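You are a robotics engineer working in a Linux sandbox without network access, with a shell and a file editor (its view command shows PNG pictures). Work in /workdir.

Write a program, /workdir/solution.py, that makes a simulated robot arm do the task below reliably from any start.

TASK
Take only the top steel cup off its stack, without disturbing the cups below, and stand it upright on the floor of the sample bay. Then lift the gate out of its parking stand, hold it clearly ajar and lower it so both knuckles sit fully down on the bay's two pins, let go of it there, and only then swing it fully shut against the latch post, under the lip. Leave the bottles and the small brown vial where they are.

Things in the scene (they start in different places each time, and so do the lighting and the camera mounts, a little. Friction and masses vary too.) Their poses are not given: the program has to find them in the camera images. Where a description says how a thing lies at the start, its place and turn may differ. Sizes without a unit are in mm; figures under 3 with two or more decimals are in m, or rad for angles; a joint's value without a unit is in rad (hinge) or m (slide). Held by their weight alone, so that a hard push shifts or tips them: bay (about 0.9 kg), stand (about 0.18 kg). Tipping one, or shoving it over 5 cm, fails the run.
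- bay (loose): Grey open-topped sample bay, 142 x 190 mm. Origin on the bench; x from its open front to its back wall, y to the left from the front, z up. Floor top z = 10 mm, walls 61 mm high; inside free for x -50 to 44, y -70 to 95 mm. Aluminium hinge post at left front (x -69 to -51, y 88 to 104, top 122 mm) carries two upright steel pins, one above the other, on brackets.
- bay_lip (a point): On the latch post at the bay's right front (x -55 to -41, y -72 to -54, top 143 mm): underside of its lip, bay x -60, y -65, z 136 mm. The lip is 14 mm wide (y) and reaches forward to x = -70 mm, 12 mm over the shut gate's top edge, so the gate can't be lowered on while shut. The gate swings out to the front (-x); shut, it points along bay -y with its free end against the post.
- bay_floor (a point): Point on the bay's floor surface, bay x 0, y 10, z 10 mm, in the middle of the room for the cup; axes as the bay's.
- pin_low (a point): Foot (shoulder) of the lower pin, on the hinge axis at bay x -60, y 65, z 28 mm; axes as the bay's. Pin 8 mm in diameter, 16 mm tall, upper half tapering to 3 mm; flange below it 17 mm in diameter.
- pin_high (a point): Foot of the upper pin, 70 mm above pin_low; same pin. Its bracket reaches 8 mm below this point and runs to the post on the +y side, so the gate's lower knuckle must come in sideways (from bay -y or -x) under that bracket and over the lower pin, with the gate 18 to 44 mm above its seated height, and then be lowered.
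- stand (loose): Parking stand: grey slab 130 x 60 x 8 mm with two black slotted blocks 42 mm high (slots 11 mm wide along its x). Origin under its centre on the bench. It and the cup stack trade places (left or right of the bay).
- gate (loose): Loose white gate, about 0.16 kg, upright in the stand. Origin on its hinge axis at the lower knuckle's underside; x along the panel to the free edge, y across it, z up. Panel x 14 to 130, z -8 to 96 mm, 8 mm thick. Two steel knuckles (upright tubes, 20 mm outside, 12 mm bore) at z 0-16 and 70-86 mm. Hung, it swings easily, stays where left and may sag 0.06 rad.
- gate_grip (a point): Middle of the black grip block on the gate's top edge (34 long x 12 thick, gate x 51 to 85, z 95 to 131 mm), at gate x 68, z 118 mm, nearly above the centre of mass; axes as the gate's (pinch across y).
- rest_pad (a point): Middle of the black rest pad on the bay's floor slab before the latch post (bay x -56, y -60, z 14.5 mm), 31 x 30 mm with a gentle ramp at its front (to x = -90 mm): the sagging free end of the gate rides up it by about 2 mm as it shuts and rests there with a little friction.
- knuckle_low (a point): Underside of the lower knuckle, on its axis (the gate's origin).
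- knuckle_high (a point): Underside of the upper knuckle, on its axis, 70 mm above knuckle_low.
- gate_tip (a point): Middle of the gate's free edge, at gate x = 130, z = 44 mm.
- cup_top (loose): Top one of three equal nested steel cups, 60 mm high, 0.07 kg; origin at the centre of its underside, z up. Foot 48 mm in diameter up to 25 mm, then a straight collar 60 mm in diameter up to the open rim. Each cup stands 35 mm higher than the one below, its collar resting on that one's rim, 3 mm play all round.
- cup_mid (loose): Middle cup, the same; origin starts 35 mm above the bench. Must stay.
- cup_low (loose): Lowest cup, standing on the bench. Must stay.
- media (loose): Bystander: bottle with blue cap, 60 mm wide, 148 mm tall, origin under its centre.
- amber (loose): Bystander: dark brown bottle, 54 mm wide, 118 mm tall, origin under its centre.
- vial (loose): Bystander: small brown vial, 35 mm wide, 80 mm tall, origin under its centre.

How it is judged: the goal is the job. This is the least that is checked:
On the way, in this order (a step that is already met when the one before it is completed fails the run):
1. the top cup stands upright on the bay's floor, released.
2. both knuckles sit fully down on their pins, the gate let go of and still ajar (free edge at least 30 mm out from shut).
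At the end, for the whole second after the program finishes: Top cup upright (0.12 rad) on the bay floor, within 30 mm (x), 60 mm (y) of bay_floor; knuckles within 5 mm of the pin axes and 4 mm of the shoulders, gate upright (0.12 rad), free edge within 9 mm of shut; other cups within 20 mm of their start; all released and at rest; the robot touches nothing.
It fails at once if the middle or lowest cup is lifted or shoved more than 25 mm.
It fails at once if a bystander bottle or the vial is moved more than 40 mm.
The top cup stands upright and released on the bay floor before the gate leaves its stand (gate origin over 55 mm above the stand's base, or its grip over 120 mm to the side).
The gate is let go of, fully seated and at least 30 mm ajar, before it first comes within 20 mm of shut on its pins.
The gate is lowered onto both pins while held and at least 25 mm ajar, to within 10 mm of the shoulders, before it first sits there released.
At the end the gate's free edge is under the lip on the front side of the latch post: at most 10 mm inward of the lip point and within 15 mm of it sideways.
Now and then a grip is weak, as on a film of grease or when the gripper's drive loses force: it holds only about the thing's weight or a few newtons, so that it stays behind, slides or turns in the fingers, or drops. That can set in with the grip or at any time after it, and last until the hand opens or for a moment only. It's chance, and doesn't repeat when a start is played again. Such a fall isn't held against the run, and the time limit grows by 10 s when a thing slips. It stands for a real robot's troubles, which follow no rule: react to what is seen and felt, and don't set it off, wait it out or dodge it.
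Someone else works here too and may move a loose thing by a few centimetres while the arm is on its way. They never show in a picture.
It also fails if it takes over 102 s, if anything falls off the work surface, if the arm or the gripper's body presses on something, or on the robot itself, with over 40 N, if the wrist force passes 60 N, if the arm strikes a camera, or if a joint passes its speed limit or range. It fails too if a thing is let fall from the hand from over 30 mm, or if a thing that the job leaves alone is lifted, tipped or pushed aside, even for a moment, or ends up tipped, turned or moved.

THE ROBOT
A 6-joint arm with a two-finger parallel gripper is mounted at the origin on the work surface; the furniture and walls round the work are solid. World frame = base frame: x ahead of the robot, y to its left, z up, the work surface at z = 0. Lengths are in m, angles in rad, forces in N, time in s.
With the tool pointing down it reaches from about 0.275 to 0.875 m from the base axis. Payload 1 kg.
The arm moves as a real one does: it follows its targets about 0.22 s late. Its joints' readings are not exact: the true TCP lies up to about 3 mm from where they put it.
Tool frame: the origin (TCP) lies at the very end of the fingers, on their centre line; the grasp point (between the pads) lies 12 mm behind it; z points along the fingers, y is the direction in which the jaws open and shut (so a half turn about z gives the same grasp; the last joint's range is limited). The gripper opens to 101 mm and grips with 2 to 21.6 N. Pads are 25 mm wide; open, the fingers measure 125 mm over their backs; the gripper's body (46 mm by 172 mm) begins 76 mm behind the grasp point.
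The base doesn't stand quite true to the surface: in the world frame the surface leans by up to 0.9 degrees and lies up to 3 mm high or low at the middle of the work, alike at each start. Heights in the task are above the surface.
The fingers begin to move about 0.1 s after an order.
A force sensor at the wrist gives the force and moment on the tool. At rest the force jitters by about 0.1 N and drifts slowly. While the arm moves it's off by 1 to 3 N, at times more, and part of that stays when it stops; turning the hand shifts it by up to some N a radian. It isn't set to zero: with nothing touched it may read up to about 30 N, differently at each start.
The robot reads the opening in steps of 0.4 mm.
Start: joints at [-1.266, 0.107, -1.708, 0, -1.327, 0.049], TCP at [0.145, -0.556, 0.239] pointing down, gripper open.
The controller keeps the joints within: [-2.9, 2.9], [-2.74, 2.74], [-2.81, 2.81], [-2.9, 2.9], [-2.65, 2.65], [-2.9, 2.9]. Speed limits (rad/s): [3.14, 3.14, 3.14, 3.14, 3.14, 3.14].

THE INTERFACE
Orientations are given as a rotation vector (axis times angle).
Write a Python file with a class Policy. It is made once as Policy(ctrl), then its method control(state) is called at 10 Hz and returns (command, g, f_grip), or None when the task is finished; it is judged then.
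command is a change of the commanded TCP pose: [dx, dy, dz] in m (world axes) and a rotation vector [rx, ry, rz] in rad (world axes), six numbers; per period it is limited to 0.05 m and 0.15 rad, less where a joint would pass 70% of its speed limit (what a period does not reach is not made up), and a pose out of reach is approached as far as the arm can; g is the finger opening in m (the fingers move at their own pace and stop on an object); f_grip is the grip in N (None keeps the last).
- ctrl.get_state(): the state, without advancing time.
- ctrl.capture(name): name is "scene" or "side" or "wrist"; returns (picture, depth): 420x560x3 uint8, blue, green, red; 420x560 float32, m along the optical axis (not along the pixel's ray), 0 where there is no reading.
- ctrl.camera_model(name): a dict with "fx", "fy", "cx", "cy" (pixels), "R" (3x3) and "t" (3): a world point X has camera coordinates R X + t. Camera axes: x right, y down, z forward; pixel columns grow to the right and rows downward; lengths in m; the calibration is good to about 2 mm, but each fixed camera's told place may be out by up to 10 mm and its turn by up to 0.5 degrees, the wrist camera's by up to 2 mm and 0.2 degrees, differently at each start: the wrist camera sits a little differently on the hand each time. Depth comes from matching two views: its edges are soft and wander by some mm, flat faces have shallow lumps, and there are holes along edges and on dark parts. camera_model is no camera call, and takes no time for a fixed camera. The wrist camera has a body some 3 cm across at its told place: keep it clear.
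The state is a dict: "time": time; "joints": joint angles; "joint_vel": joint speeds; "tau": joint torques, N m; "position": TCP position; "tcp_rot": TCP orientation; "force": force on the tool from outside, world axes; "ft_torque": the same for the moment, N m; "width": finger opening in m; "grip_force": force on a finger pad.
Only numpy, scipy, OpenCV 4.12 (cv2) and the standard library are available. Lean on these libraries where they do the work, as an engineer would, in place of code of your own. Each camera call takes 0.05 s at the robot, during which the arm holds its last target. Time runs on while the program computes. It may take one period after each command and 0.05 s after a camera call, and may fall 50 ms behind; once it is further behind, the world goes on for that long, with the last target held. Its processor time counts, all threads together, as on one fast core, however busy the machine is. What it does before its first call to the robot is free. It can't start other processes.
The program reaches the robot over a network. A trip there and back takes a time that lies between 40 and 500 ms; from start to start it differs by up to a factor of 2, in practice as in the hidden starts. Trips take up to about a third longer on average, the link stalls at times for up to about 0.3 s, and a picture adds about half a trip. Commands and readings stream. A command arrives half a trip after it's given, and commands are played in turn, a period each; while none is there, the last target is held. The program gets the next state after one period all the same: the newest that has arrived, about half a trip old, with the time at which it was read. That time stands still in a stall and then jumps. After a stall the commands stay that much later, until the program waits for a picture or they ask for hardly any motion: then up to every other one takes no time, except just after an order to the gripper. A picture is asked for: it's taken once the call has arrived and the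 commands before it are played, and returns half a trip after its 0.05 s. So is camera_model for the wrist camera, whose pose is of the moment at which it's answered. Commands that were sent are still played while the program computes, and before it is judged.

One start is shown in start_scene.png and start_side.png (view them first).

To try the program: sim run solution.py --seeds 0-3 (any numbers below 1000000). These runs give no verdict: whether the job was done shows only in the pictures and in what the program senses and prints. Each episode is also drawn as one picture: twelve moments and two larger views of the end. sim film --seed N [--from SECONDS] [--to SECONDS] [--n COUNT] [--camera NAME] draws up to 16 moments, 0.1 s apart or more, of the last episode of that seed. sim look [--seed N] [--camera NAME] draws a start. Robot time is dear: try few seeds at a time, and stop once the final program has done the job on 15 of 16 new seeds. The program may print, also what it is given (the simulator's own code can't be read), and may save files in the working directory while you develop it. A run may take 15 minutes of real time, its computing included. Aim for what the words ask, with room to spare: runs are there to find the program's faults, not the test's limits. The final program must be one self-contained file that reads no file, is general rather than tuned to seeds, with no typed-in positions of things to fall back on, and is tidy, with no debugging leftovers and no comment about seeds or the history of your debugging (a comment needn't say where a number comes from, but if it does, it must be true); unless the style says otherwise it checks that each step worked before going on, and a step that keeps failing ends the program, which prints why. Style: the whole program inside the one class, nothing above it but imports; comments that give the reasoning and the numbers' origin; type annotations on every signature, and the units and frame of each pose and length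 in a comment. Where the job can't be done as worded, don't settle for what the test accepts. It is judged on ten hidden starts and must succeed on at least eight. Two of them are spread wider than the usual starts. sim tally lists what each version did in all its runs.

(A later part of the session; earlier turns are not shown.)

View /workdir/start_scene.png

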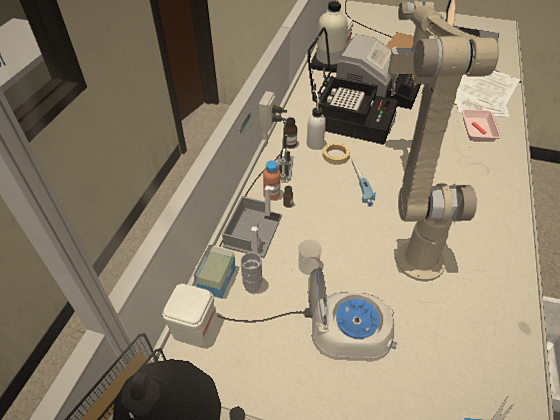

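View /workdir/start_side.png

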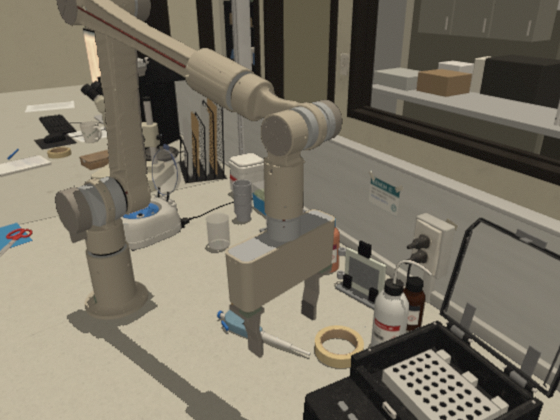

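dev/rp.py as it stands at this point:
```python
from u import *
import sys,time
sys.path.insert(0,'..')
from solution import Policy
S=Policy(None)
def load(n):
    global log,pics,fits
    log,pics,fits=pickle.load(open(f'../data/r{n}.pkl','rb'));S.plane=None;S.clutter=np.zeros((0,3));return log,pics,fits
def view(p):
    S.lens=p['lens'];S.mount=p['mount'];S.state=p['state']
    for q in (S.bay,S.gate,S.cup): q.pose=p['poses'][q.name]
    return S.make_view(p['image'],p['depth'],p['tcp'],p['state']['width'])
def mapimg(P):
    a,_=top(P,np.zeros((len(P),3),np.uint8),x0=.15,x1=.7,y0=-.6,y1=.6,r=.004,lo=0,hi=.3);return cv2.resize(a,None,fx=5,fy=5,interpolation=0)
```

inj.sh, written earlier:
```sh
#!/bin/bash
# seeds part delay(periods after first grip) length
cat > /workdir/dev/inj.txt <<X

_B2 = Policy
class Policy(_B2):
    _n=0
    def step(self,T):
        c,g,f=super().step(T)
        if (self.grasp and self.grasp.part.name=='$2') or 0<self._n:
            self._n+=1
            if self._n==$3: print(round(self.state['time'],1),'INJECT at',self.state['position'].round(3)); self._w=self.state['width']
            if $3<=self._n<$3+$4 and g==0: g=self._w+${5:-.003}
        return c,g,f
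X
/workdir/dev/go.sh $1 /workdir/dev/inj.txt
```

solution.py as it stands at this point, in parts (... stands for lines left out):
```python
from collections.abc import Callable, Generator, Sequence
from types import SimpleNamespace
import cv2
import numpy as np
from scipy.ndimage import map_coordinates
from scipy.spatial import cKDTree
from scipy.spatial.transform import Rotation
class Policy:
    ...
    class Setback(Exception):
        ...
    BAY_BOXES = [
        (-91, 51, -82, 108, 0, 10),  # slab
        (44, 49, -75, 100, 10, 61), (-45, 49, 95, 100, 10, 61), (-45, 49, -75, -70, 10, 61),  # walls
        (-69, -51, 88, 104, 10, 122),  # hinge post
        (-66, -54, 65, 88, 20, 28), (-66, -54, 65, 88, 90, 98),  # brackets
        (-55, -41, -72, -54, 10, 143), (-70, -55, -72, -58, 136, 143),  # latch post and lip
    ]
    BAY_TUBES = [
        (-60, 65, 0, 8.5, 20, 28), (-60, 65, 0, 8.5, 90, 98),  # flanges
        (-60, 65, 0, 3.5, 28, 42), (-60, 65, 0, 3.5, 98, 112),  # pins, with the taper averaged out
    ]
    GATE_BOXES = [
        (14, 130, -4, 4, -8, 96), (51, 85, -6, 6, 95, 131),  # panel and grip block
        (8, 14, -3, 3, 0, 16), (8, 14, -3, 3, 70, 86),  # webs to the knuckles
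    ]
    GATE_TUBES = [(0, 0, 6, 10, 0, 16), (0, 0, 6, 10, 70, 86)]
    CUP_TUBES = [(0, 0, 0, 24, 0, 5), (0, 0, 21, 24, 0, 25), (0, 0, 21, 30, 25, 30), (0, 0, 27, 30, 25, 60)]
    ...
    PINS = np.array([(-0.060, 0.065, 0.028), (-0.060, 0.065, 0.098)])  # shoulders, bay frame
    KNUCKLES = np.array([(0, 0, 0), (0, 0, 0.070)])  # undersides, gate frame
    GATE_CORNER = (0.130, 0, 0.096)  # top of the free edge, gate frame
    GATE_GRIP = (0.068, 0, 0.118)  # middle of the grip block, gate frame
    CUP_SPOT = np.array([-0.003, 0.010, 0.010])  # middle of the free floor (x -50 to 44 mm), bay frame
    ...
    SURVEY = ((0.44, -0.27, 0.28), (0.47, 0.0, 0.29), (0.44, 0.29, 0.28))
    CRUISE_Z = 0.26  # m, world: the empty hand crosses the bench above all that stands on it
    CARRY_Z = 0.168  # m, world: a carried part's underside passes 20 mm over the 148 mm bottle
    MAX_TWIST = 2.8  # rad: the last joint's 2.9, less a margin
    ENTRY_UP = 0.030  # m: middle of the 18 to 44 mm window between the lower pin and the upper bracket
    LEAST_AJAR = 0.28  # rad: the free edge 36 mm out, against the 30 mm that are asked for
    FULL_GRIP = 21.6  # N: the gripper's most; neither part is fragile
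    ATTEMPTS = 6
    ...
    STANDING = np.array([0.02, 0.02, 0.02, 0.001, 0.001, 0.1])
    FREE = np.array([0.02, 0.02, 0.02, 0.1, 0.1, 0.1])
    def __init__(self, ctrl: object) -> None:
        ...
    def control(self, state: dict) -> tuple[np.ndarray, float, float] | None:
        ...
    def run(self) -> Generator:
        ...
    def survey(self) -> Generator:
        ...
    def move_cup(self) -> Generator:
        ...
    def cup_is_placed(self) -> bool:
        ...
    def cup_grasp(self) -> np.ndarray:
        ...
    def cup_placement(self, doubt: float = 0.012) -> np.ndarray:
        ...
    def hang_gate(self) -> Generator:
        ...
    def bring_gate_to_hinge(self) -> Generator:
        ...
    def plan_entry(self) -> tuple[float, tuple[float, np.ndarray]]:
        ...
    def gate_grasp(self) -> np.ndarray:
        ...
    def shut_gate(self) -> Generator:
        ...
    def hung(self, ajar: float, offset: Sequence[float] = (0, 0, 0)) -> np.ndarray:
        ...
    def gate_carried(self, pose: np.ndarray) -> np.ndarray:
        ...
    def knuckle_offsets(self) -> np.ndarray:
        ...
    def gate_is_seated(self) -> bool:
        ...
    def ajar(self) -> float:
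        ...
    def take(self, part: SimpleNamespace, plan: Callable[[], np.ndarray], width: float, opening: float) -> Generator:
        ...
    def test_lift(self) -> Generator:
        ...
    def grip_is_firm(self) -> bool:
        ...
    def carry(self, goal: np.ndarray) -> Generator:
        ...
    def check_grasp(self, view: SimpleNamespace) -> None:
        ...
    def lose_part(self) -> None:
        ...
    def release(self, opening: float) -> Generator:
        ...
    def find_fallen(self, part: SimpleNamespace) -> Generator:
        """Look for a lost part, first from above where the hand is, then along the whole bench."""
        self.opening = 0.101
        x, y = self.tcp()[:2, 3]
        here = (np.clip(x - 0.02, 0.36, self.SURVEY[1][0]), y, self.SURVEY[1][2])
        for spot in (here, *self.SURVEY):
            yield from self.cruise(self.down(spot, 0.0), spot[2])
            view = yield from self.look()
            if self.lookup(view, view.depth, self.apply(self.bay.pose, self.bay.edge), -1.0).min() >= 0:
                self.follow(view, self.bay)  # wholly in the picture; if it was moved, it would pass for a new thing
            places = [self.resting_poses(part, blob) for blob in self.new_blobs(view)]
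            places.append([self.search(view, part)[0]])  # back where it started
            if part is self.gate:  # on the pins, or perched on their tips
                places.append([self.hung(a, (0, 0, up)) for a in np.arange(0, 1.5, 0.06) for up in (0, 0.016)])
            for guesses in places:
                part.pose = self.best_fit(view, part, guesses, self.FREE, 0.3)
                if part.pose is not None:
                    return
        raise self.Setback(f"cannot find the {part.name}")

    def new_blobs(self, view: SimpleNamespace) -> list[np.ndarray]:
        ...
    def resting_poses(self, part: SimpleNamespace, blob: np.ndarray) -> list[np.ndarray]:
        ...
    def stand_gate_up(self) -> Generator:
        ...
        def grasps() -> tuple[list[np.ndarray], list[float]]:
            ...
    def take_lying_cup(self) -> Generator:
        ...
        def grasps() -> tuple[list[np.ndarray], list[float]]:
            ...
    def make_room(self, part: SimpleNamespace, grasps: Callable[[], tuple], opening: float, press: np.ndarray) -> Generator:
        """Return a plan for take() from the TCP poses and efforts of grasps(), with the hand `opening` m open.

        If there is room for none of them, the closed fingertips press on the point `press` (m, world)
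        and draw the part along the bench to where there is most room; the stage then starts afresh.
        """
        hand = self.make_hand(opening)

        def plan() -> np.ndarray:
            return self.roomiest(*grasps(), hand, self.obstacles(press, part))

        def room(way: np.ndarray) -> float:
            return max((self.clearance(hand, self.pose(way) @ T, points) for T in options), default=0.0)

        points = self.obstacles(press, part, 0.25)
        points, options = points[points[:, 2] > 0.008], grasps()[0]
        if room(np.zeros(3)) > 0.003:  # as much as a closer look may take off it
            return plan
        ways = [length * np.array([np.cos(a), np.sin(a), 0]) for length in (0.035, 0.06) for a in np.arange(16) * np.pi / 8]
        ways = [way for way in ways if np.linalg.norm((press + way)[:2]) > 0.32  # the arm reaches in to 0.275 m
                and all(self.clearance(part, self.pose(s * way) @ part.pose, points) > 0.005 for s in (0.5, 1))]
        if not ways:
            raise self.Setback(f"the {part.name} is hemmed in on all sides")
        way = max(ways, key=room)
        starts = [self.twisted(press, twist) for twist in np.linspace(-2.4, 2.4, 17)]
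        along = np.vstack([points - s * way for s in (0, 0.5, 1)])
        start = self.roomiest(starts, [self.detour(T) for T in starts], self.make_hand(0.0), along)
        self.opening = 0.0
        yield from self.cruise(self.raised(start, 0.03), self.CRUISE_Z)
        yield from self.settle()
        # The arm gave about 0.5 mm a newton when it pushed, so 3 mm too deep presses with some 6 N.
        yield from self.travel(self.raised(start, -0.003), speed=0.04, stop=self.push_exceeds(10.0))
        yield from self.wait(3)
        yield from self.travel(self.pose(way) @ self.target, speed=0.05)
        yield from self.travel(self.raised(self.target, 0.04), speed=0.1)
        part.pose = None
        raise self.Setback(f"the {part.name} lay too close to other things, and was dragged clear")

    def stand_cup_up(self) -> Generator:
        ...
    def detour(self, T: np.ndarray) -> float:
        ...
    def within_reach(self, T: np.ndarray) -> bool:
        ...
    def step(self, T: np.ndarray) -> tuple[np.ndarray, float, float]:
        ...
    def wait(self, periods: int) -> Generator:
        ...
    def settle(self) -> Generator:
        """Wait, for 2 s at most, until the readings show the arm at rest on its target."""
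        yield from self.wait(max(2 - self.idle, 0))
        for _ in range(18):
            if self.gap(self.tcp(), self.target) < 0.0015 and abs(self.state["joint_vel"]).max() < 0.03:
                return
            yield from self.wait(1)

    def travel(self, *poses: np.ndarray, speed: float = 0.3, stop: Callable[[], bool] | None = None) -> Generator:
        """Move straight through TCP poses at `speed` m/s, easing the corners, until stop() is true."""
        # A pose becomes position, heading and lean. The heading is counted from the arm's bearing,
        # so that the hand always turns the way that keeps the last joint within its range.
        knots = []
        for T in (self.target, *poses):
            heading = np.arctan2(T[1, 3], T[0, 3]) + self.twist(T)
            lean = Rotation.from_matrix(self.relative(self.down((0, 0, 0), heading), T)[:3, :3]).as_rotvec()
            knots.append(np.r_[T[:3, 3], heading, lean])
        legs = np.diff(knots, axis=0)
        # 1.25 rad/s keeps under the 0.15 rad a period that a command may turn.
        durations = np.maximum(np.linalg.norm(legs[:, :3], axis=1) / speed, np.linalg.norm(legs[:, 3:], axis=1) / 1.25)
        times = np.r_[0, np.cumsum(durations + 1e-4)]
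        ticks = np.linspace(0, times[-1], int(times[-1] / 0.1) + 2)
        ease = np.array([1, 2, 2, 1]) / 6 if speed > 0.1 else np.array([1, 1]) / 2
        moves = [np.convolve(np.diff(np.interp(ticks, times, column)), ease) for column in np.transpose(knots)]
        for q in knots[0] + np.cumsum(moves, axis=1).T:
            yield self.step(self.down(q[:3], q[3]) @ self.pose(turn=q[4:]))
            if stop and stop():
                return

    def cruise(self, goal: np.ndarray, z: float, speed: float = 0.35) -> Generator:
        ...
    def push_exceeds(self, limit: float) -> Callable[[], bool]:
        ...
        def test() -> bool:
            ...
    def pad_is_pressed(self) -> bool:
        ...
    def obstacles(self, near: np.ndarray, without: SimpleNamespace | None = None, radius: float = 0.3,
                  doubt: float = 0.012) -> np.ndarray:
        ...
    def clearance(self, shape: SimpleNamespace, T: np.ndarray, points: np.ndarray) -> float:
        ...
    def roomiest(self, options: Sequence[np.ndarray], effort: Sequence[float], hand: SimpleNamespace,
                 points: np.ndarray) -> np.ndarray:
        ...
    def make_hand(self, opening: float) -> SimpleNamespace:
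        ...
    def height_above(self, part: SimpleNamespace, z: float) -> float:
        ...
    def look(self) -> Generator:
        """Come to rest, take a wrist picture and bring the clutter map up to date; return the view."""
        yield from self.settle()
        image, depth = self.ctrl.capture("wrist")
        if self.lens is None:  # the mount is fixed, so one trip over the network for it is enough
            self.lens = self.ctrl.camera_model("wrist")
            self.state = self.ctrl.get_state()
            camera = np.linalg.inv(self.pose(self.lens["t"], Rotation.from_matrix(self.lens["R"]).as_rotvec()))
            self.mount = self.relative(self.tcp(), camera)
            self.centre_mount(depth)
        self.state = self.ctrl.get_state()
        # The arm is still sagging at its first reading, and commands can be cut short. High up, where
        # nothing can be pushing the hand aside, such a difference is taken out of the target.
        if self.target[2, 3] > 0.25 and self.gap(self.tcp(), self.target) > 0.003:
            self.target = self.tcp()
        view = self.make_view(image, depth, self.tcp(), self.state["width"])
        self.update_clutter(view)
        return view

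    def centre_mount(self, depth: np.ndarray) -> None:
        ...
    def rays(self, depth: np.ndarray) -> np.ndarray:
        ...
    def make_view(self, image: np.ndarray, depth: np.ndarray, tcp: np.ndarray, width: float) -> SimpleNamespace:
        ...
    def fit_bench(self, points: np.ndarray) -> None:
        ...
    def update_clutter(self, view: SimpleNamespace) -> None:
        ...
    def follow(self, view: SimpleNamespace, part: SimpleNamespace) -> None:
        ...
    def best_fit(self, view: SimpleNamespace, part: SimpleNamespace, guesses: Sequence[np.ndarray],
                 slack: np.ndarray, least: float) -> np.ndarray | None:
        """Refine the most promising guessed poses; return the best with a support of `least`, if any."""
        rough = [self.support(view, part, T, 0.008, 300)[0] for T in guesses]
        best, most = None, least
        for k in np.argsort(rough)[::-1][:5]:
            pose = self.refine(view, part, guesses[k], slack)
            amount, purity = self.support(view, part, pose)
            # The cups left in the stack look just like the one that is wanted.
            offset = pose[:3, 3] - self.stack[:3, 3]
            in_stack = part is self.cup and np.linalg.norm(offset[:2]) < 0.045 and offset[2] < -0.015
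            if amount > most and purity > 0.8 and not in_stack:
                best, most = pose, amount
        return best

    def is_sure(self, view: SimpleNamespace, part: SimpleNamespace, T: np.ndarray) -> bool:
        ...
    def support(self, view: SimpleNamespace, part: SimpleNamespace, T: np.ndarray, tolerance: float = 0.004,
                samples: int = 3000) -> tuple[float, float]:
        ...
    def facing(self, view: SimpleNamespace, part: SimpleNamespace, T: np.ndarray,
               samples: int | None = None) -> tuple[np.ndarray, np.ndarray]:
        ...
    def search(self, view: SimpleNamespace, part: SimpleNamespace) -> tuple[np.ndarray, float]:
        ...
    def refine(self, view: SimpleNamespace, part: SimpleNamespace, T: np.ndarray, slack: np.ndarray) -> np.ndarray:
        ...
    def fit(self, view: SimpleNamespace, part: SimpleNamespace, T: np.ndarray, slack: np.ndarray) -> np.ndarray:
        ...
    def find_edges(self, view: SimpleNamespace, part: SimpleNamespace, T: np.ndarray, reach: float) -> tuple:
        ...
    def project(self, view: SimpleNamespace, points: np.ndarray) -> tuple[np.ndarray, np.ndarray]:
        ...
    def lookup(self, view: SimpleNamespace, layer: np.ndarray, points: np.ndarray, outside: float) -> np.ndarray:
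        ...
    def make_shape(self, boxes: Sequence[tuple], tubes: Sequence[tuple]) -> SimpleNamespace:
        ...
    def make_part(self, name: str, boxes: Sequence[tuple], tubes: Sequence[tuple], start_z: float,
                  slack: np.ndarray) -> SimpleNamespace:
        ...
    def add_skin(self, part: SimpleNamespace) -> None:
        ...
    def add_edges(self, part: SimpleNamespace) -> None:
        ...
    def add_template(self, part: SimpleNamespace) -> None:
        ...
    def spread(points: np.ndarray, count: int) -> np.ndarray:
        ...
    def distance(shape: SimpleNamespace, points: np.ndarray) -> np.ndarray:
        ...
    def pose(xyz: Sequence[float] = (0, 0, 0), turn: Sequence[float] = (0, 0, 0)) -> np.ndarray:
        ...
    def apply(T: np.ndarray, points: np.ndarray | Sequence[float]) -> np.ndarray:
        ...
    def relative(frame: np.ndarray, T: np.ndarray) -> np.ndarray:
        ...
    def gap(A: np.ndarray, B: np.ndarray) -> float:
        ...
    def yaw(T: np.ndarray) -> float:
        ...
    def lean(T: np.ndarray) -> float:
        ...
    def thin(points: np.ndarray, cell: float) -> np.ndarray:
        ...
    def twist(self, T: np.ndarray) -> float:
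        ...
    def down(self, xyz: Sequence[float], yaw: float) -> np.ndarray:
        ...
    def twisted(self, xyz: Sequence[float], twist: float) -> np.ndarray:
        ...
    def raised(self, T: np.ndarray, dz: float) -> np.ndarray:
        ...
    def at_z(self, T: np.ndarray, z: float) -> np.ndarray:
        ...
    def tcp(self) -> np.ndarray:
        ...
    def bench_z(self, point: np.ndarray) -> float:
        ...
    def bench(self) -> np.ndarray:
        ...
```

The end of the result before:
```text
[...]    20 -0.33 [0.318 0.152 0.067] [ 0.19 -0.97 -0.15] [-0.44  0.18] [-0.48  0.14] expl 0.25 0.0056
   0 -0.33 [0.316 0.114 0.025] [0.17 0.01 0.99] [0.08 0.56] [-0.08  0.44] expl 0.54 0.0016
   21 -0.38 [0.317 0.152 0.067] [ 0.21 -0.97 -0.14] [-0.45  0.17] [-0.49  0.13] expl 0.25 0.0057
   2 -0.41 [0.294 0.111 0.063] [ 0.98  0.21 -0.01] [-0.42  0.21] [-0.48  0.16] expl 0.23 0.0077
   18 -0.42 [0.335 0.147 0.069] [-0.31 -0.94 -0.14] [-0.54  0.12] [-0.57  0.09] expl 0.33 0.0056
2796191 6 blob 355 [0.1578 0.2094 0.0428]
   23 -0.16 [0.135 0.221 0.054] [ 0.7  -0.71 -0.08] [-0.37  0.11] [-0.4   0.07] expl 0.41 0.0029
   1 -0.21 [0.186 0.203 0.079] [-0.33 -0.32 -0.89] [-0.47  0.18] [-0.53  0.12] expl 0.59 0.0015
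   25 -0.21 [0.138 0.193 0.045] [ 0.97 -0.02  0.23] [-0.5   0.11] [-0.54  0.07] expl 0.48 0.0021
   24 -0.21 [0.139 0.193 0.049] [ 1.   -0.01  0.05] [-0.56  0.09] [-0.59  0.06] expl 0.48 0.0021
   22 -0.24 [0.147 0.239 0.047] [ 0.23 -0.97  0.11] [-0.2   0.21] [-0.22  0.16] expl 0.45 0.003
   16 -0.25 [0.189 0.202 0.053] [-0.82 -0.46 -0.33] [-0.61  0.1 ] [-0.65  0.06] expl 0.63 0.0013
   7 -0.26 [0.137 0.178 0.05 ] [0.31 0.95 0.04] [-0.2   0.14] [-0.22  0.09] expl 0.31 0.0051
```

```bash
cd /workdir; python3 - <<'E'
s=open('solution.py').read()
def rep(a,b):
    global s
    assert s.count(a)==1,(s.count(a),a)
    s=s.replace(a,b)
rep('''            places = [self.resting_poses(part, blob) for blob in self.new_blobs(view)]
            places.append([self.search(view, part)[0]])  # back where it started
            if part is self.gate:  # on the pins, or perched on their tips
                places.append([self.hung(a, (0, 0, up)) for a in np.arange(0, 1.5, 0.06) for up in (0, 0.016)])
            for guesses in places:
                part.pose = self.best_fit(view, part, guesses, self.FREE, 0.3)
''','''            places = [(self.resting_poses(part, blob), blob) for blob in self.new_blobs(view)]
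            places.append(([self.search(view, part)[0]], None))  # back where it started
            if part is self.gate:  # on the pins, or perched on their tips
                places.append(([self.hung(a, (0, 0, up)) for a in np.arange(0, 1.5, 0.06) for up in (0, 0.016)], None))
            for guesses, blob in places:
                part.pose = self.best_fit(view, part, guesses, self.FREE, 0.3, blob)
''')
rep('''                 slack: np.ndarray, least: float) -> np.ndarray | None:
        """Refine the most promising guessed poses; return the best with a support of `least`, if any."""
''','''                 slack: np.ndarray, least: float, blob: np.ndarray | None = None) -> np.ndarray | None:
        """Refine the most promising guessed poses; return the best with a support of `least`, if any.

        With `blob`, most of those points (m, world) must lie on the part: a cup fits in many ways.
        """
''')
rep('''            if amount > most and purity > 0.8 and not in_stack:
''','''            covers = blob is None or np.mean(self.distance(part, self.apply(np.linalg.inv(pose), blob)) ** 2 < 0.002 ** 2) > 0.7
            if amount > most and purity > 0.8 and covers and not in_stack:
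''')
open('solution.py','w').write(s)
w=open('dev/wrap.txt').read()
w=w.replace("def best_fit(self, view, part, guesses, slack, least):\n        r=super().best_fit(view,part,guesses,slack,least)","def best_fit(self, view, part, guesses, slack, least, blob=None):\n        r=super().best_fit(view,part,guesses,slack,least,blob)")
open('dev/wrap.txt','w').write(w)
E
cd dev; cat > b4.py <<'E'
from rp import *
from types import SimpleNamespace
import glob
for n,idx in ((2783415,14),(2779619,14),(2818589,None),(2810019,None)):
    log,pics,fits=load(n)
    hit=[l for l in open(f'../data/r{n}.txt') if 'best_fit gate' in l and 'array' in l]
    if not hit: continue
    idx=int(hit[0].split('[')[1].split(']')[0]); S.wall_x=.6524
    for i,p in enumerate(pics[:idx+1]):
        v=view(p); S.grasp=None
        h=[f for f in fits if f[0]==i and f[4] in('cup','gate')]
        if p['state']['grip_force']>10 and h: S.grasp=SimpleNamespace(part=getattr(S,h[0][4]),pose=S.relative(p['tcp'],h[0][3]))
        S.update_clutter(v)
        if i==9: S.background=S.clutter
    T=[f for f in fits if f[0]==idx and f[4]=='gate'][-1][3]
    for blob in S.new_blobs(v):
        d=abs(S.distance(S.gate,S.apply(np.linalg.inv(T),blob))); print(n,idx,len(blob),(d<.002).mean())
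E
python3 b4.py; cd ..; dev/inj.sh 14 cup 32 4
```

```text
seed 14: stopped at 102.01 s: out of time (102.01 s, 3.34 s of it while the program computed)
  peaks (forces smoothed over 0.04 s; joint_speed as a share of its limit): {'wrist_N': 8.49, 'joint_speed': 0.7}
  printed:
    16.9 INJECT at [0.45  0.258 0.205]
    17.9 s, move_cup: the cup slipped out of the hand
    27.1 s, move_cup: the cup lay too close to other things, and was dragged clear
    34.7 s, move_cup: the cup lay too close to other things, and was dragged clear
    log 2909485
seed 14 drawn, picture: /workdir/pics/film_40_14.png
1 run
Traceback (most recent call last):
  File "/workdir/dev/b4.py", line 11, in <module>
    h=[f for f in fits if f[0]==i and f[4] in('cup','gate')]
                                      ~^^^
IndexError: tuple index out of range
```

```bash
cd /workdir/dev; sed -i "s/f\[0\]==i and f\[4\] in/f[0]==i and len(f)>4 and f[4] in/; s/f\[0\]==idx and f\[4\]=='gate'/f[0]==idx/" b4.py; python3 b4.py; tail -n +17 ../data/r2909485.txt | cut -c1-170
```

```bash
cd /workdir; sim film --seed 14 --from 38 --to 68 --n 16 --camera side
```

```text
2783415 14 6244 0.9724535554131967
2779619 14 6190 0.9718901453957997
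2818589 13 6726 0.9649122807017544
2818589 13 1078 0.0
2810019 14 6090 0.9569786535303777
15.1 [5] room 12.8 twist -2.8 wall 0.6524
21.4 [6] follow bay sup [0.85 0.99] shift [ 2.7  0.1 -0.1] lean 0.007  w 100.6 pad 0.0
21.4 [6] search cup 0.12 [0.224 0.279 0.072] -0.31
21.4 [6] best_fit cup 26 (array([0.449, 0.237, 0.023]), array([0.92, 0.34, 0.2 ]), array([0.4 , 0.97]))
21.4 [6] room 17.8 twist -0.3 wall 0.6524
29.3 [7] follow bay sup [0.81 0.99] shift [1.3 0.  0.3] lean 0.006  w 100.6 pad 0.0
29.3 [7] search cup 0.14 [0.237 0.307 0.072] 0.1
29.3 [7] best_fit cup 26 (array([0.441, 0.214, 0.023]), array([0.95, 0.25, 0.21]), array([0.38, 0.95]))
29.3 [7] room 16.0 twist -0.3 wall 0.6524
36.7 [8] search cup 0.12 [0.24  0.295 0.072] 0.42
36.7 [8] best_fit cup 26 (array([0.382, 0.211, 0.024]), array([0.92, 0.32, 0.21]), array([0.38, 0.94]))
36.7 [8] room 1.2 twist -0.16 wall 0.6524
36.7 [8] room 1.2 twist -0.16 wall 0.6524
39.2 [9] follow cup sup [0.49 0.97] shift [ 0.3  2.  -0.2] lean 1.364  w 72.0 pad 0.0
39.2 [9] room 2.8 twist -0.19 wall 0.6524
40.9 [10] follow cup sup [0.66 0.98] shift [0.2 0.3 0.4] lean 1.371  w 72.0 pad 0.0
40.9 [10] room 3.1 twist -0.2 wall 0.6524
41.8 [10] room 30.0 twist 1.6 wall 0.6524
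48.6 [11] held cup sup [0.65 0.97] shift [-0.  -0.5  0.2] lean 0.197  w 60.4 pad 21.52
52.5 [11] room 30.0 twist 1.2 wall 0.6524
52.5 [11] room 30.0 twist 1.2 wall 0.6524
57.1 [12] follow cup sup [0.71 0.98] shift [1.  2.6 1.6] lean 0.017  w 100.6 pad 0.0
57.1 [12] room 30.0 twist 1.2 wall 0.6524
62.1 [13] follow cup sup [0.66 0.98] shift [ 0.4  0.1 -0. ] lean 0.018  w 100.6 pad 0.0
62.1 [13] room 30.0 twist 1.2 wall 0.6524
65.8 [14] held cup sup [0.62 0.96] shift [-10.8 -13.1   3.1] lean 0.016  w 56.1 pad 19.65
66.3 [14] room 10.1 twist -2.79 wall 0.6524
73.2 [15] held cup sup [0.6  0.94] shift [ 0.2  0.  -0.1] lean 0.014  w 56.1 pad 19.65
73.2 [15] follow bay sup [0.76 0.99] shift [-1.  -1.6  0. ] lean 0.006  w 56.1 pad 19.65
73.2 [15] room 9.4 twist -2.79 wall 0.6524
76.7 [16] held cup sup [0.62 0.95] shift [-0.2  0.1  0. ] lean 0.013  w 56.1 pad 19.65
76.7 [16] follow bay sup [0.58 1.  ] shift [-0.1  0.7 -0.3] lean 0.006  w 56.1 pad 19.65
76.7 [16] room 9.2 twist -2.79 wall 0.6524
79.8 [17] held cup sup [0.61 0.96] shift [ 0.1 -0.   0.1] lean 0.013  w 56.1 pad 19.65
79.8 [17] follow bay sup [0.5  0.99] shift [-0.   0.8 -0.2] lean 0.005  w 56.1 pad 19.65
79.8 [17] room 9.1 twist -2.79 wall 0.6524
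86.1 [18] follow bay sup [0.74 0.99] shift [ 0.1 -1.3  0.6] lean 0.005  w 75.9 pad 0.0
86.1 [18] follow cup sup [0.67 0.95] shift [-1.9 -1.3 -2.5] lean 0.032  w 75.9 pad 0.0
86.1 [18] gate room 30.0
86.1 [18] gate room 30.0
93.2 [19] follow gate sup [0.56 0.88] shift [ 3.8 -0.5  0.8] lean 0.007  w 60.0 pad 0.0
93.2 [19] gate room 30.0
```

```text
picture: /workdir/pics/part_1_14.png
```

View /workdir/pics/part_1_14.png

```bash
cd /workdir/dev; cat > b5.py <<'E'
from rp import *
log,pics,fits=load(int(sys.argv[1]))
for s,T,o in log[::4]:
    if float(sys.argv[2])<s['time']<float(sys.argv[3]):
        A=S.pose(s['position'],s['tcp_rot']); R=S.relative(T,A)
        print(round(s['time'],1),s['joints'].round(2),T[:3,3].round(3),(s['position']-T[:3,3]).round(3),Ro.from_matrix(R[:3,:3]).as_rotvec().round(2),round(s['width']*1e3))
E
python3 b5.py 2909485 40 68
```

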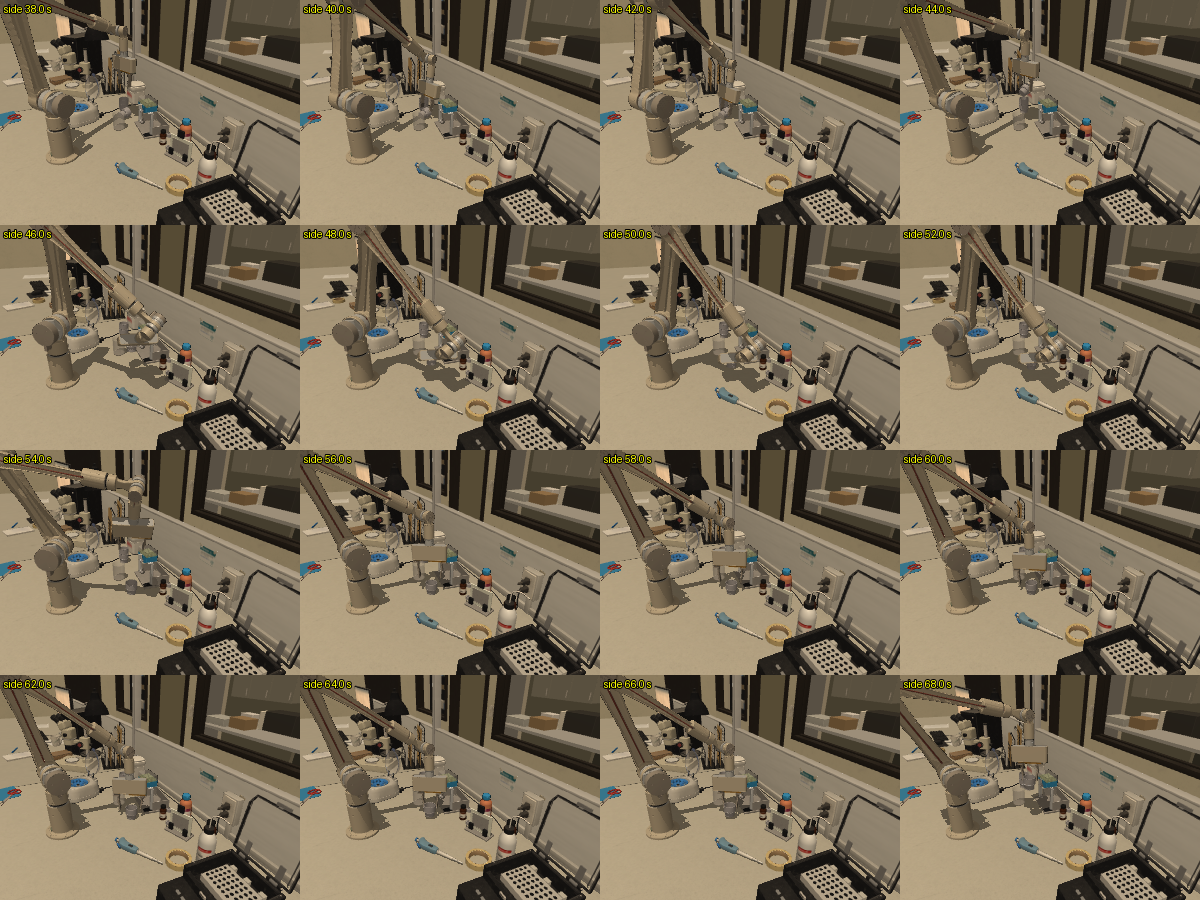

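```text
40.3 [ 0.52  0.25 -1.97  0.05 -1.11  0.2 ] [0.419 0.224 0.027] [0.001 0.    0.006] [0. 0. 0.] 72
41.0 [ 0.52  0.26 -1.98  0.05 -1.1   0.2 ] [0.42  0.224 0.027] [-0. -0. -0.] [-0.  0. -0.] 72
41.4 [ 0.52  0.26 -1.98  0.05 -1.1   0.2 ] [0.42  0.224 0.027] [-0. -0. -0.] [-0. -0. -0.] 72
41.8 [ 0.52  0.26 -1.98  0.05 -1.1   0.2 ] [0.42  0.224 0.037] [-0.   -0.   -0.01] [-0. -0. -0.] 60
42.3 [ 0.52  0.25 -1.98  0.05 -1.12  0.2 ] [0.42  0.224 0.09 ] [-0.002 -0.001 -0.059] [-0. -0.  0.] 60
42.6 [ 0.52  0.18 -1.96  0.05 -1.2   0.21] [0.42  0.224 0.146] [ 0.    0.   -0.07] [0. 0. 0.] 60
43.1 [ 0.52  0.11 -1.92  0.05 -1.31  0.21] [0.42  0.224 0.193] [ 0.    0.   -0.06] [0. 0. 0.] 60
43.5 [ 0.52  0.06 -1.87  0.05 -1.4   0.22] [0.41  0.194 0.195] [ 0.01   0.031 -0.012] [ 0.02 -0.14  0.12] 60
43.9 [ 0.51 -0.05 -1.95  0.02 -1.35  0.14] [0.384 0.112 0.195] [0.03  0.094 0.   ] [-0.03 -0.42  0.37] 60
44.2 [ 0.35 -0.42 -2.25  0.08 -1.14 -0.32] [0.359 0.031 0.195] [0.032 0.106 0.004] [-0.16 -0.48  0.39] 60
44.7 [-0.13 -0.62 -2.41  0.5  -1.17 -1.22] [ 0.334 -0.046  0.195] [ 0.029  0.108 -0.003] [-0.27 -0.52  0.34] 60
45.0 [-0.58 -0.36 -2.34  0.75 -1.46 -1.96] [ 0.33  -0.06   0.186] [0.014 0.059 0.004] [-0.14 -0.31  0.18] 60
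45.4 [-0.73 -0.12 -2.24  0.78 -1.63 -2.25] [ 0.33  -0.06   0.134] [0.006 0.022 0.055] [-0.04 -0.14  0.09] 60
45.8 [-0.74 -0.03 -2.24  0.78 -1.59 -2.33] [ 0.33 -0.06  0.08] [0.006 0.02  0.076] [-0.03 -0.12  0.08] 60
46.3 [-0.74  0.1  -2.25  0.79 -1.49 -2.43] [ 0.33  -0.06   0.059] [0.006 0.02  0.04 ] [-0.03 -0.12  0.08] 60
46.7 [-0.74  0.2  -2.25  0.79 -1.43 -2.5 ] [ 0.33  -0.06   0.059] [0.005 0.021 0.001] [-0.03 -0.11  0.08] 60
47.0 [-0.74  0.21 -2.25  0.79 -1.42 -2.5 ] [ 0.33  -0.06   0.059] [ 0.005  0.021 -0.003] [-0.03 -0.12  0.08] 60
47.5 [-0.74  0.21 -2.25  0.79 -1.42 -2.5 ] [ 0.33  -0.06   0.059] [ 0.005  0.021 -0.003] [-0.03 -0.12  0.08] 60
47.8 [-0.74  0.21 -2.25  0.79 -1.42 -2.5 ] [ 0.33  -0.06   0.059] [ 0.005  0.021 -0.003] [-0.03 -0.12  0.08] 60
48.2 [-0.74  0.21 -2.25  0.79 -1.42 -2.5 ] [ 0.33  -0.06   0.057] [ 0.005  0.021 -0.001] [-0.03 -0.12  0.08] 60
49.0 [-0.74  0.21 -2.25  0.79 -1.42 -2.51] [ 0.33  -0.06   0.044] [0.005 0.021 0.01 ] [-0.03 -0.12  0.08] 60
49.4 [-0.74  0.24 -2.25  0.8  -1.4  -2.53] [ 0.33  -0.06   0.044] [ 0.005  0.021 -0.001] [-0.03 -0.11  0.08] 60
49.8 [-0.74  0.25 -2.24  0.8  -1.4  -2.53] [ 0.33  -0.06   0.044] [ 0.005  0.021 -0.003] [-0.03 -0.11  0.08] 60
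50.2 [-0.74  0.25 -2.24  0.8  -1.4  -2.53] [ 0.33  -0.06   0.044] [ 0.005  0.021 -0.003] [-0.03 -0.11  0.08] 60
50.6 [-0.74  0.25 -2.24  0.8  -1.4  -2.53] [ 0.33  -0.06   0.044] [ 0.005  0.021 -0.003] [-0.03 -0.11  0.08] 60
51.0 [-0.74  0.25 -2.24  0.8  -1.4  -2.53] [ 0.33  -0.06   0.044] [ 0.005  0.021 -0.003] [-0.03 -0.11  0.08] 60
51.4 [-0.74  0.25 -2.24  0.8  -1.4  -2.53] [ 0.33  -0.06   0.044] [ 0.005  0.021 -0.003] [-0.03 -0.11  0.08] 62
51.8 [-0.74  0.25 -2.24  0.8  -1.4  -2.53] [ 0.329 -0.068  0.048] [ 0.006  0.029 -0.007] [-0.03 -0.11  0.08] 101
52.2 [-0.75  0.25 -2.24  0.79 -1.41 -2.53] [ 0.322 -0.113  0.071] [ 0.012  0.069 -0.028] [-0.03 -0.11  0.08] 101
52.6 [-0.82  0.25 -2.18  0.73 -1.48 -2.52] [ 0.321 -0.122  0.098] [ 0.008  0.038 -0.035] [-0.03 -0.12  0.08] 101
53.0 [-0.85  0.21 -2.16  0.71 -1.53 -2.5 ] [ 0.321 -0.121  0.226] [ 0.004  0.022 -0.14 ] [-0.02 -0.1   0.08] 101
53.4 [-0.85  0.   -2.14  0.72 -1.7  -2.35] [ 0.324 -0.098  0.26 ] [ 0.002 -0.003 -0.073] [0.08 0.24 0.01] 101
53.8 [-0.73 -0.32 -2.17  0.63 -1.66 -2.04] [ 0.328 -0.068  0.26 ] [-0.002 -0.015 -0.007] [ 0.11  0.44 -0.08] 101
54.2 [-0.33 -0.57 -2.24  0.28 -1.47 -1.45] [ 0.33  -0.051  0.205] [-0.006 -0.002  0.05 ] [ 0.05  0.27 -0.05] 101
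54.6 [ 0.05 -0.51 -2.27 -0.06 -1.41 -0.92] [ 0.33  -0.051  0.091] [0.002 0.02  0.13 ] [-0.01 -0.07  0.07] 101
55.0 [ 0.09 -0.38 -2.39 -0.11 -1.19 -0.83] [ 0.33  -0.051  0.085] [0.002 0.022 0.032] [-0.02 -0.11  0.08] 101
55.4 [ 0.09 -0.33 -2.42 -0.12 -1.1  -0.82] [ 0.33  -0.051  0.085] [ 0.005  0.021 -0.001] [-0.03 -0.11  0.08] 101
55.8 [ 0.09 -0.32 -2.42 -0.12 -1.09 -0.82] [ 0.33  -0.051  0.085] [ 0.005  0.021 -0.003] [-0.03 -0.11  0.08] 101
56.2 [ 0.09 -0.32 -2.42 -0.12 -1.09 -0.82] [ 0.33  -0.051  0.085] [ 0.005  0.021 -0.003] [-0.03 -0.11  0.08] 101
56.6 [ 0.09 -0.32 -2.42 -0.12 -1.09 -0.82] [ 0.33  -0.051  0.085] [ 0.005  0.021 -0.003] [-0.03 -0.11  0.08] 101
57.4 [ 0.09 -0.32 -2.42 -0.12 -1.09 -0.82] [ 0.332 -0.049  0.066] [0.003 0.019 0.016] [-0.03 -0.12  0.09] 101
57.8 [ 0.1  -0.29 -2.43 -0.12 -1.06 -0.81] [ 0.332 -0.049  0.037] [0.005 0.021 0.032] [-0.03 -0.11  0.08] 101
58.2 [ 0.1  -0.23 -2.45 -0.13 -0.98 -0.8 ] [ 0.332 -0.049  0.037] [0.004 0.021 0.002] [-0.03 -0.12  0.08] 101
58.6 [ 0.1  -0.22 -2.45 -0.13 -0.96 -0.8 ] [ 0.332 -0.049  0.037] [ 0.005  0.021 -0.003] [-0.03 -0.11  0.08] 101
59.0 [ 0.1  -0.22 -2.45 -0.13 -0.96 -0.8 ] [ 0.332 -0.049  0.037] [ 0.005  0.021 -0.003] [-0.03 -0.11  0.08] 101
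59.4 [ 0.1  -0.22 -2.45 -0.13 -0.96 -0.8 ] [ 0.332 -0.049  0.037] [ 0.005  0.021 -0.003] [-0.03 -0.11  0.08] 101
59.8 [ 0.1  -0.22 -2.45 -0.13 -0.96 -0.8 ] [ 0.332 -0.049  0.037] [ 0.005  0.021 -0.003] [-0.03 -0.11  0.08] 101
60.2 [ 0.1  -0.22 -2.45 -0.13 -0.96 -0.8 ] [ 0.332 -0.049  0.037] [ 0.005  0.021 -0.003] [-0.03 -0.11  0.08] 101
60.6 [ 0.1  -0.22 -2.45 -0.13 -0.96 -0.8 ] [ 0.332 -0.049  0.037] [ 0.005  0.021 -0.003] [-0.03 -0.11  0.08] 101
61.0 [ 0.1  -0.22 -2.45 -0.13 -0.96 -0.8 ] [ 0.332 -0.049  0.037] [ 0.005  0.021 -0.003] [-0.03 -0.11  0.08] 101
61.3 [ 0.1  -0.22 -2.45 -0.13 -0.96 -0.8 ] [ 0.332 -0.049  0.037] [ 0.005  0.021 -0.003] [-0.03 -0.11  0.08] 101
62.2 [ 0.1  -0.22 -2.45 -0.13 -0.96 -0.8 ] [ 0.332 -0.048  0.037] [ 0.004  0.021 -0.003] [-0.03 -0.11  0.08] 101
62.6 [ 0.1  -0.22 -2.45 -0.13 -0.96 -0.8 ] [ 0.332 -0.048  0.037] [ 0.004  0.021 -0.003] [-0.03 -0.12  0.08] 99
63.0 [ 0.1  -0.22 -2.45 -0.13 -0.96 -0.8 ] [ 0.332 -0.048  0.037] [ 0.004  0.021 -0.003] [-0.03 -0.12  0.08] 56
63.4 [ 0.1  -0.22 -2.45 -0.13 -0.96 -0.8 ] [ 0.332 -0.048  0.052] [ 0.005  0.021 -0.018] [-0.03 -0.12  0.08] 56
63.8 [ 0.1  -0.24 -2.44 -0.13 -0.99 -0.8 ] [ 0.332 -0.048  0.052] [ 0.005  0.021 -0.006] [-0.03 -0.11  0.08] 56
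64.2 [ 0.1  -0.25 -2.44 -0.13 -1.   -0.8 ] [ 0.332 -0.048  0.052] [ 0.005  0.021 -0.003] [-0.03 -0.12  0.08] 56
64.6 [ 0.1  -0.25 -2.44 -0.13 -1.   -0.8 ] [ 0.332 -0.048  0.052] [ 0.005  0.021 -0.003] [-0.03 -0.11  0.08] 56
65.0 [ 0.1  -0.25 -2.44 -0.13 -1.   -0.8 ] [ 0.332 -0.048  0.052] [ 0.005  0.021 -0.003] [-0.03 -0.11  0.08] 56
65.4 [ 0.1  -0.25 -2.44 -0.13 -1.   -0.8 ] [ 0.332 -0.048  0.052] [ 0.005  0.021 -0.003] [-0.03 -0.11  0.08] 56
66.2 [ 0.1  -0.25 -2.44 -0.13 -1.   -0.8 ] [ 0.332 -0.048  0.072] [ 0.005  0.021 -0.023] [-0.03 -0.12  0.08] 56
66.6 [ 0.1  -0.28 -2.43 -0.13 -1.04 -0.81] [ 0.332 -0.048  0.109] [ 0.005  0.021 -0.044] [-0.03 -0.11  0.08] 56
67.0 [ 0.1  -0.32 -2.42 -0.12 -1.1  -0.82] [ 0.332 -0.048  0.169] [ 0.004  0.021 -0.084] [-0.03 -0.12  0.08] 56
67.4 [ 0.1  -0.41 -2.36 -0.11 -1.24 -0.84] [ 0.332 -0.048  0.206] [ 0.005  0.021 -0.063] [-0.03 -0.11  0.08] 56
67.8 [ 0.1  -0.46 -2.3  -0.11 -1.35 -0.85] [ 0.345 -0.043  0.206] [-0.007  0.015 -0.013] [-0.05 -0.11 -0.22] 56
```

```bash
cd /workdir; python3 - <<'E'
s=open('solution.py').read()
def rep(a,b):
    global s
    assert s.count(a)==1,(s.count(a),a)
    s=s.replace(a,b)
rep('''        """Wait, for 2 s at most, until the readings show the arm at rest on its target."""
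        yield from self.wait(max(2 - self.idle, 0))
        for _ in range(18):
            if self.gap(self.tcp(), self.target) < 0.0015 and abs(self.state["joint_vel"]).max() < 0.03:
                return
            yield from self.wait(1)
''','''        """Wait, for 2 s at most, until the readings show the arm at rest on its target."""
        yield from self.wait(max(2 - self.idle, 0))
        for _ in range(18):
            if self.target_error() < 0.0015 and abs(self.state["joint_vel"]).max() < 0.03:
                return
            yield from self.wait(1)
        # More than a guarded push can account for: a command was cut short, and is never made up.
        if self.target_error() > 0.006 and abs(self.state["joint_vel"]).max() < 0.03:
            self.target = self.tcp()

    def target_error(self) -> float:
        """Distance (m) of the TCP's reading from the target; a turn counts as its arc at 0.1 m."""
        turn = Rotation.from_matrix(self.relative(self.target, self.tcp())[:3, :3]).magnitude()
        return max(self.gap(self.tcp(), self.target), 0.1 * float(turn))
''')
rep('''        if self.target[2, 3] > 0.25 and self.gap(self.tcp(), self.target) > 0.003:
''','''        if self.target[2, 3] > 0.25 and self.target_error() > 0.0015:
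''')
rep('''        # The arm is still sagging at its first reading, and commands can be cut short. High up, where
        # nothing can be pushing the hand aside, such a difference is taken out of the target.
''','''        # The arm is still sagging at its first reading, from which the target starts. High up, where
        # nothing can be pushing the hand aside, even a small difference is taken out of the target.
''')
rep('''        legs = np.diff(knots, axis=0)
        # 1.25 rad/s keeps under the 0.15 rad a period that a command may turn.
        durations = np.maximum(np.linalg.norm(legs[:, :3], axis=1) / speed, np.linalg.norm(legs[:, 3:], axis=1) / 1.25)
''','''        legs = np.diff(knots, axis=0)
        # 1.25 rad/s keeps under the 0.15 rad a period that a command may turn, and keeps the last
        # joint well under 70% of its speed limit. Leaning swings the whole wrist, and is done slower.
        twists = abs(np.diff([self.twist(T) for T in (self.target, *poses)]))
        turns = np.maximum(abs(legs[:, 3]), twists) + 1.2 * np.linalg.norm(legs[:, 4:], axis=1)
        durations = np.maximum(np.linalg.norm(legs[:, :3], axis=1) / speed, turns / 1.25)
''')
rep('''for length in (0.035, 0.06) for a''','''for length in (0.04, 0.07) for a''')
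rep('''        way = max(ways, key=room)
''','''        # A cup that was dragged came only about 0.7 of the way.
        way = ways[int(np.argmax([min(room(0.7 * way), room(way)) for way in ways]))]
''')
open('solution.py','w').write(s)
E
cd dev; cat > b6.py <<'E'
from rp import *
for n in (2837567,2783415,2892199):
    log,pics,fits=load(n)
    out=[]
    for p in pics:
        t=p['state']['time']; T=[T for s,T,o in log if s['time']<t][-1]
        R=S.relative(T,p['tcp']); out.append((round(np.linalg.norm(R[:3,3])*1e3,1),round(Ro.from_matrix(R[:3,:3]).magnitude()*100,2)))
    print(out)
E
python3 b6.py
```

```text
[(np.float64(4.8), 0.02), (np.float64(4.6), 0.07), (np.float64(3.7), 0.15), (np.float64(3.9), 0.15), (np.float64(0.4), 0.06), (np.float64(3.7), 0.04), (np.float64(4.5), 0.05), (np.float64(3.5), 0.07), (np.float64(5.0), 0.26), (np.float64(3.4), 0.1), (np.float64(0.4), 0.06), (np.float64(3.5), 0.03), (np.float64(2.2), 0.05), (np.float64(4.7), 0.06), (np.float64(2.2), 0.05), (np.float64(6.0), 0.04), (np.float64(3.5), 0.26), (np.float64(0.6), 0.2), (np.float64(4.1), 0.03), (np.float64(0.4), 0.1), (np.float64(2.3), 0.06), (np.float64(2.2), 0.06), (np.float64(0.2), 0.02), (np.float64(2.7), 1.94), (np.float64(1.2), 0.03), (np.float64(0.1), 0.01)]
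[(np.float64(4.8), 0.02), (np.float64(4.6), 0.07), (np.float64(4.0), 0.43), (np.float64(4.0), 0.1), (np.float64(0.2), 0.05), (np.float64(3.6), 0.03), (np.float64(2.2), 0.02), (np.float64(4.5), 0.04), (np.float64(2.3), 0.06), (np.float64(6.0), 0.04), (np.float64(3.8), 0.22), (np.float64(0.5), 0.1), (np.float64(4.0), 0.04), (np.float64(1.9), 1.06), (np.float64(5.0), 0.3), (np.float64(3.4), 0.06), (np.float64(2.9), 3.02), (np.float64(2.2), 1.78), (np.float64(0.6), 0.8), (np.float64(3.8), 0.01), (np.float64(1.2), 1.79), (np.float64(2.4), 0.03), (np.float64(2.2), 0.03), (np.float64(0.2), 0.02), (np.float64(2.1), 0.04), (np.float64(0.4), 0.02), (np.float64(0.1), 0.02)]
[(np.float64(4.8), 0.02), (np.float64(4.6), 0.06), (np.float64(5.2), 0.03), (np.float64(4.2), 0.05), (np.float64(0.3), 0.05), (np.float64(3.5), 0.04), (np.float64(0.2), 0.03)]
```

```bash
cd /workdir; dev/inj.sh 14,20 cup 32 4
```

```text
seed 14: ran (97.07 s, 3.26 s of it while the program computed)
  peaks (forces smoothed over 0.04 s; joint_speed as a share of its limit): {'wrist_N': 7.69, 'joint_speed': 0.4}
  printed:
    16.8 INJECT at [0.452 0.251 0.205]
    17.8 s, move_cup: the cup slipped out of the hand
    27.6 s, move_cup: the cup lay too close to other things, and was dragged clear
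    log 2929410
    Done: the cup is in the bay and the gate is hung and shut.
    end: cup [-1.1  9.5  9.1] knuckles [[0.2, 1.6, -0.6], [-0.9, -1.1, -0.7]] out 2.6 bay [0.508 0.013] -0.14
seed 20: ran (61.58 s, 3.27 s of it while the program computed)
  peaks (forces smoothed over 0.04 s; joint_speed as a share of its limit): {'wrist_N': 6.5, 'joint_speed': 0.39}; upsets: ['bay was moved 26 mm at 10.1 s']
  printed:
    18.2 INJECT at [ 0.528 -0.154  0.205]
    19.0 s, move_cup: the cup slipped out of the hand
    29.1 s, move_cup: the cup lay too close to other things, and was dragged clear
    37.0 s, move_cup: the cup lay too close to other things, and was dragged clear
    44.9 s, move_cup: the cup lay too close to other things, and was dragged clear
    52.9 s, move_cup: the cup lay too close to other things, and was dragged clear
    60.1 s, move_cup: the cup lay too close to other things, and was dragged clear
    Giving up: move_cup failed 6 times, for the reasons above.
    log 2924789
seed 14 drawn, picture: /workdir/pics/film_42_14.png
seed 20 drawn, picture: /workdir/pics/film_42_20.png
2 run
```

View /workdir/pics/film_42_20.png

```bash
cd /workdir; tail -n +10 data/r2924789.txt | cut -c1-170
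```

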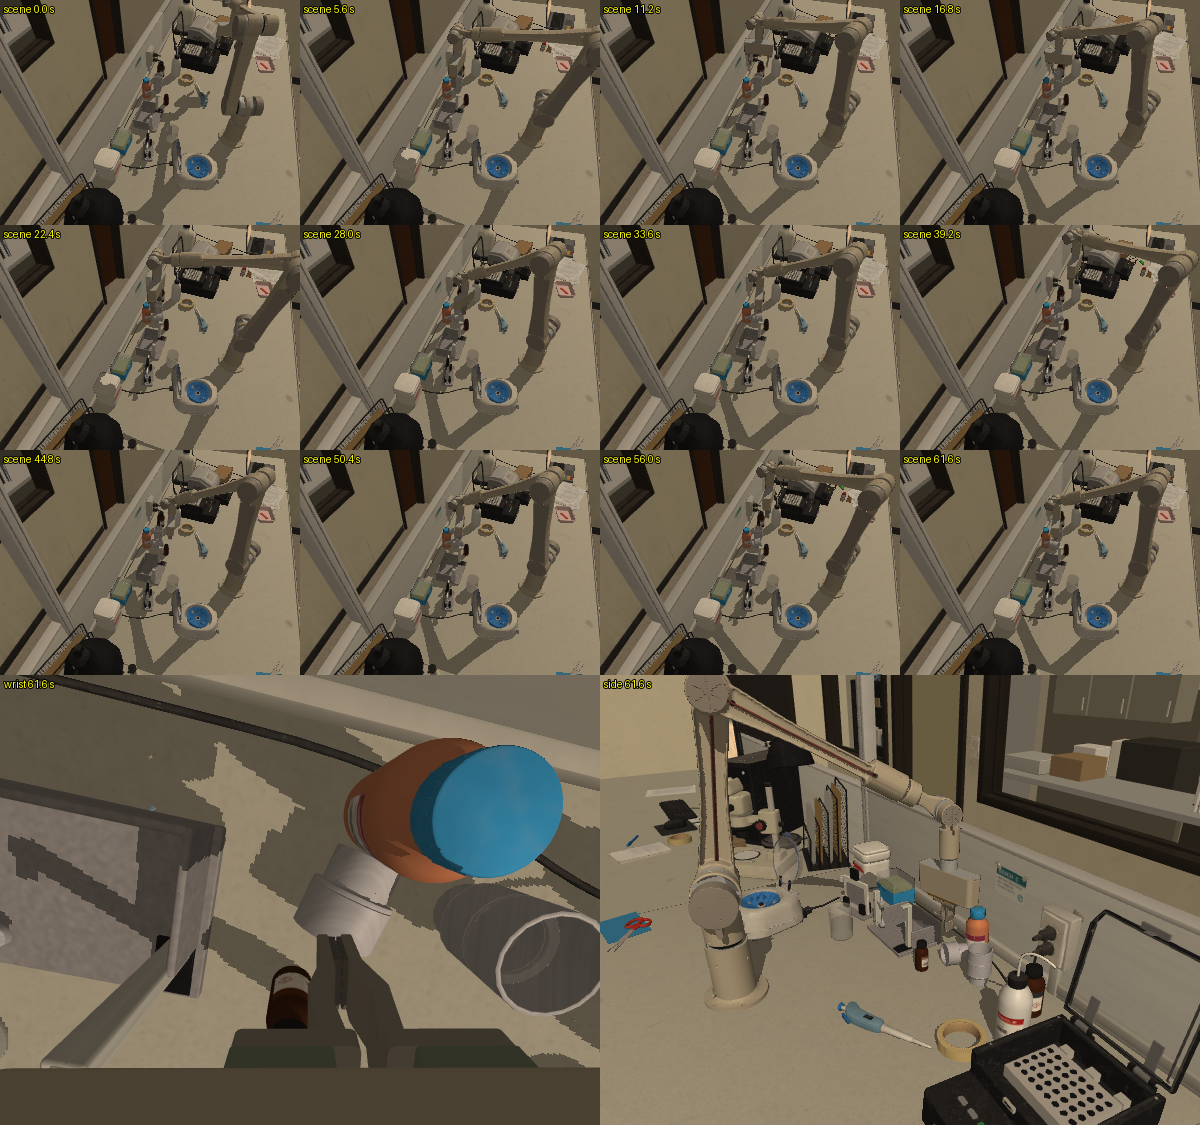

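```text
8.6 [2] room 29.9 twist -1.0 wall 0.6525
8.6 [2] room 29.9 twist -1.0 wall 0.6525
12.2 [3] follow cup sup [0.83 0.97] shift [ 3.3 -1.8 -0. ] lean 0.016  w 100.6 pad 0.0
12.2 [3] room 29.0 twist -1.0 wall 0.6525
13.7 [4] follow cup sup [0.77 0.97] shift [ 0.3 -0.1  0.1] lean 0.016  w 100.6 pad 0.0
13.7 [4] room 27.9 twist -1.0 wall 0.6525
15.9 [5] held cup sup [0.77 0.98] shift [-0.1 -0.3  0.5] lean 0.02  w 59.2 pad 21.59
16.3 [5] room 12.0 twist -2.8 wall 0.6525
22.9 [6] follow bay sup [0.81 0.99] shift [-21.9  14.9  -0. ] lean 0.01  w 100.6 pad 0.0
22.9 [6] search cup 0.1 [0.673 0.237 0.07 ] 2.83
22.9 [6] best_fit cup 26 (array([ 0.536, -0.186,  0.023]), array([-0.92, -0.33,  0.21]), array([0.4 , 0.95]))
22.9 [6] room 13.2 twist 0.0 wall 0.6525
31.2 [7] search cup 0.27 [ 0.28  -0.548  0.071] -0.21
31.2 [7] best_fit cup 26 (array([ 0.537, -0.183,  0.022]), array([-0.89, -0.4 ,  0.22]), array([0.36, 0.96]))
31.2 [7] room 11.6 twist 0.6 wall 0.6525
39.1 [8] search cup 0.25 [ 0.287 -0.545  0.072] -0.31
39.1 [8] best_fit cup 26 (array([ 0.531, -0.183,  0.022]), array([-0.78, -0.58,  0.22]), array([0.36, 0.96]))
39.1 [8] room 14.0 twist 0.6 wall 0.6525
47.0 [9] search cup 0.09 [ 0.458 -0.475  0.07 ] -2.46
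47.0 [9] best_fit cup 26 (array([ 0.532, -0.179,  0.023]), array([-0.78, -0.59,  0.21]), array([0.39, 0.98]))
47.0 [9] room 13.0 twist 0.6 wall 0.6525
54.9 [10] search cup 0.04 [ 0.459 -0.46   0.07 ] -2.41
54.9 [10] best_fit cup 26 (array([ 0.543, -0.174,  0.022]), array([-0.83, -0.51,  0.22]), array([0.37, 0.95]))
54.9 [10] room 5.4 twist 0.6 wall 0.6525
```

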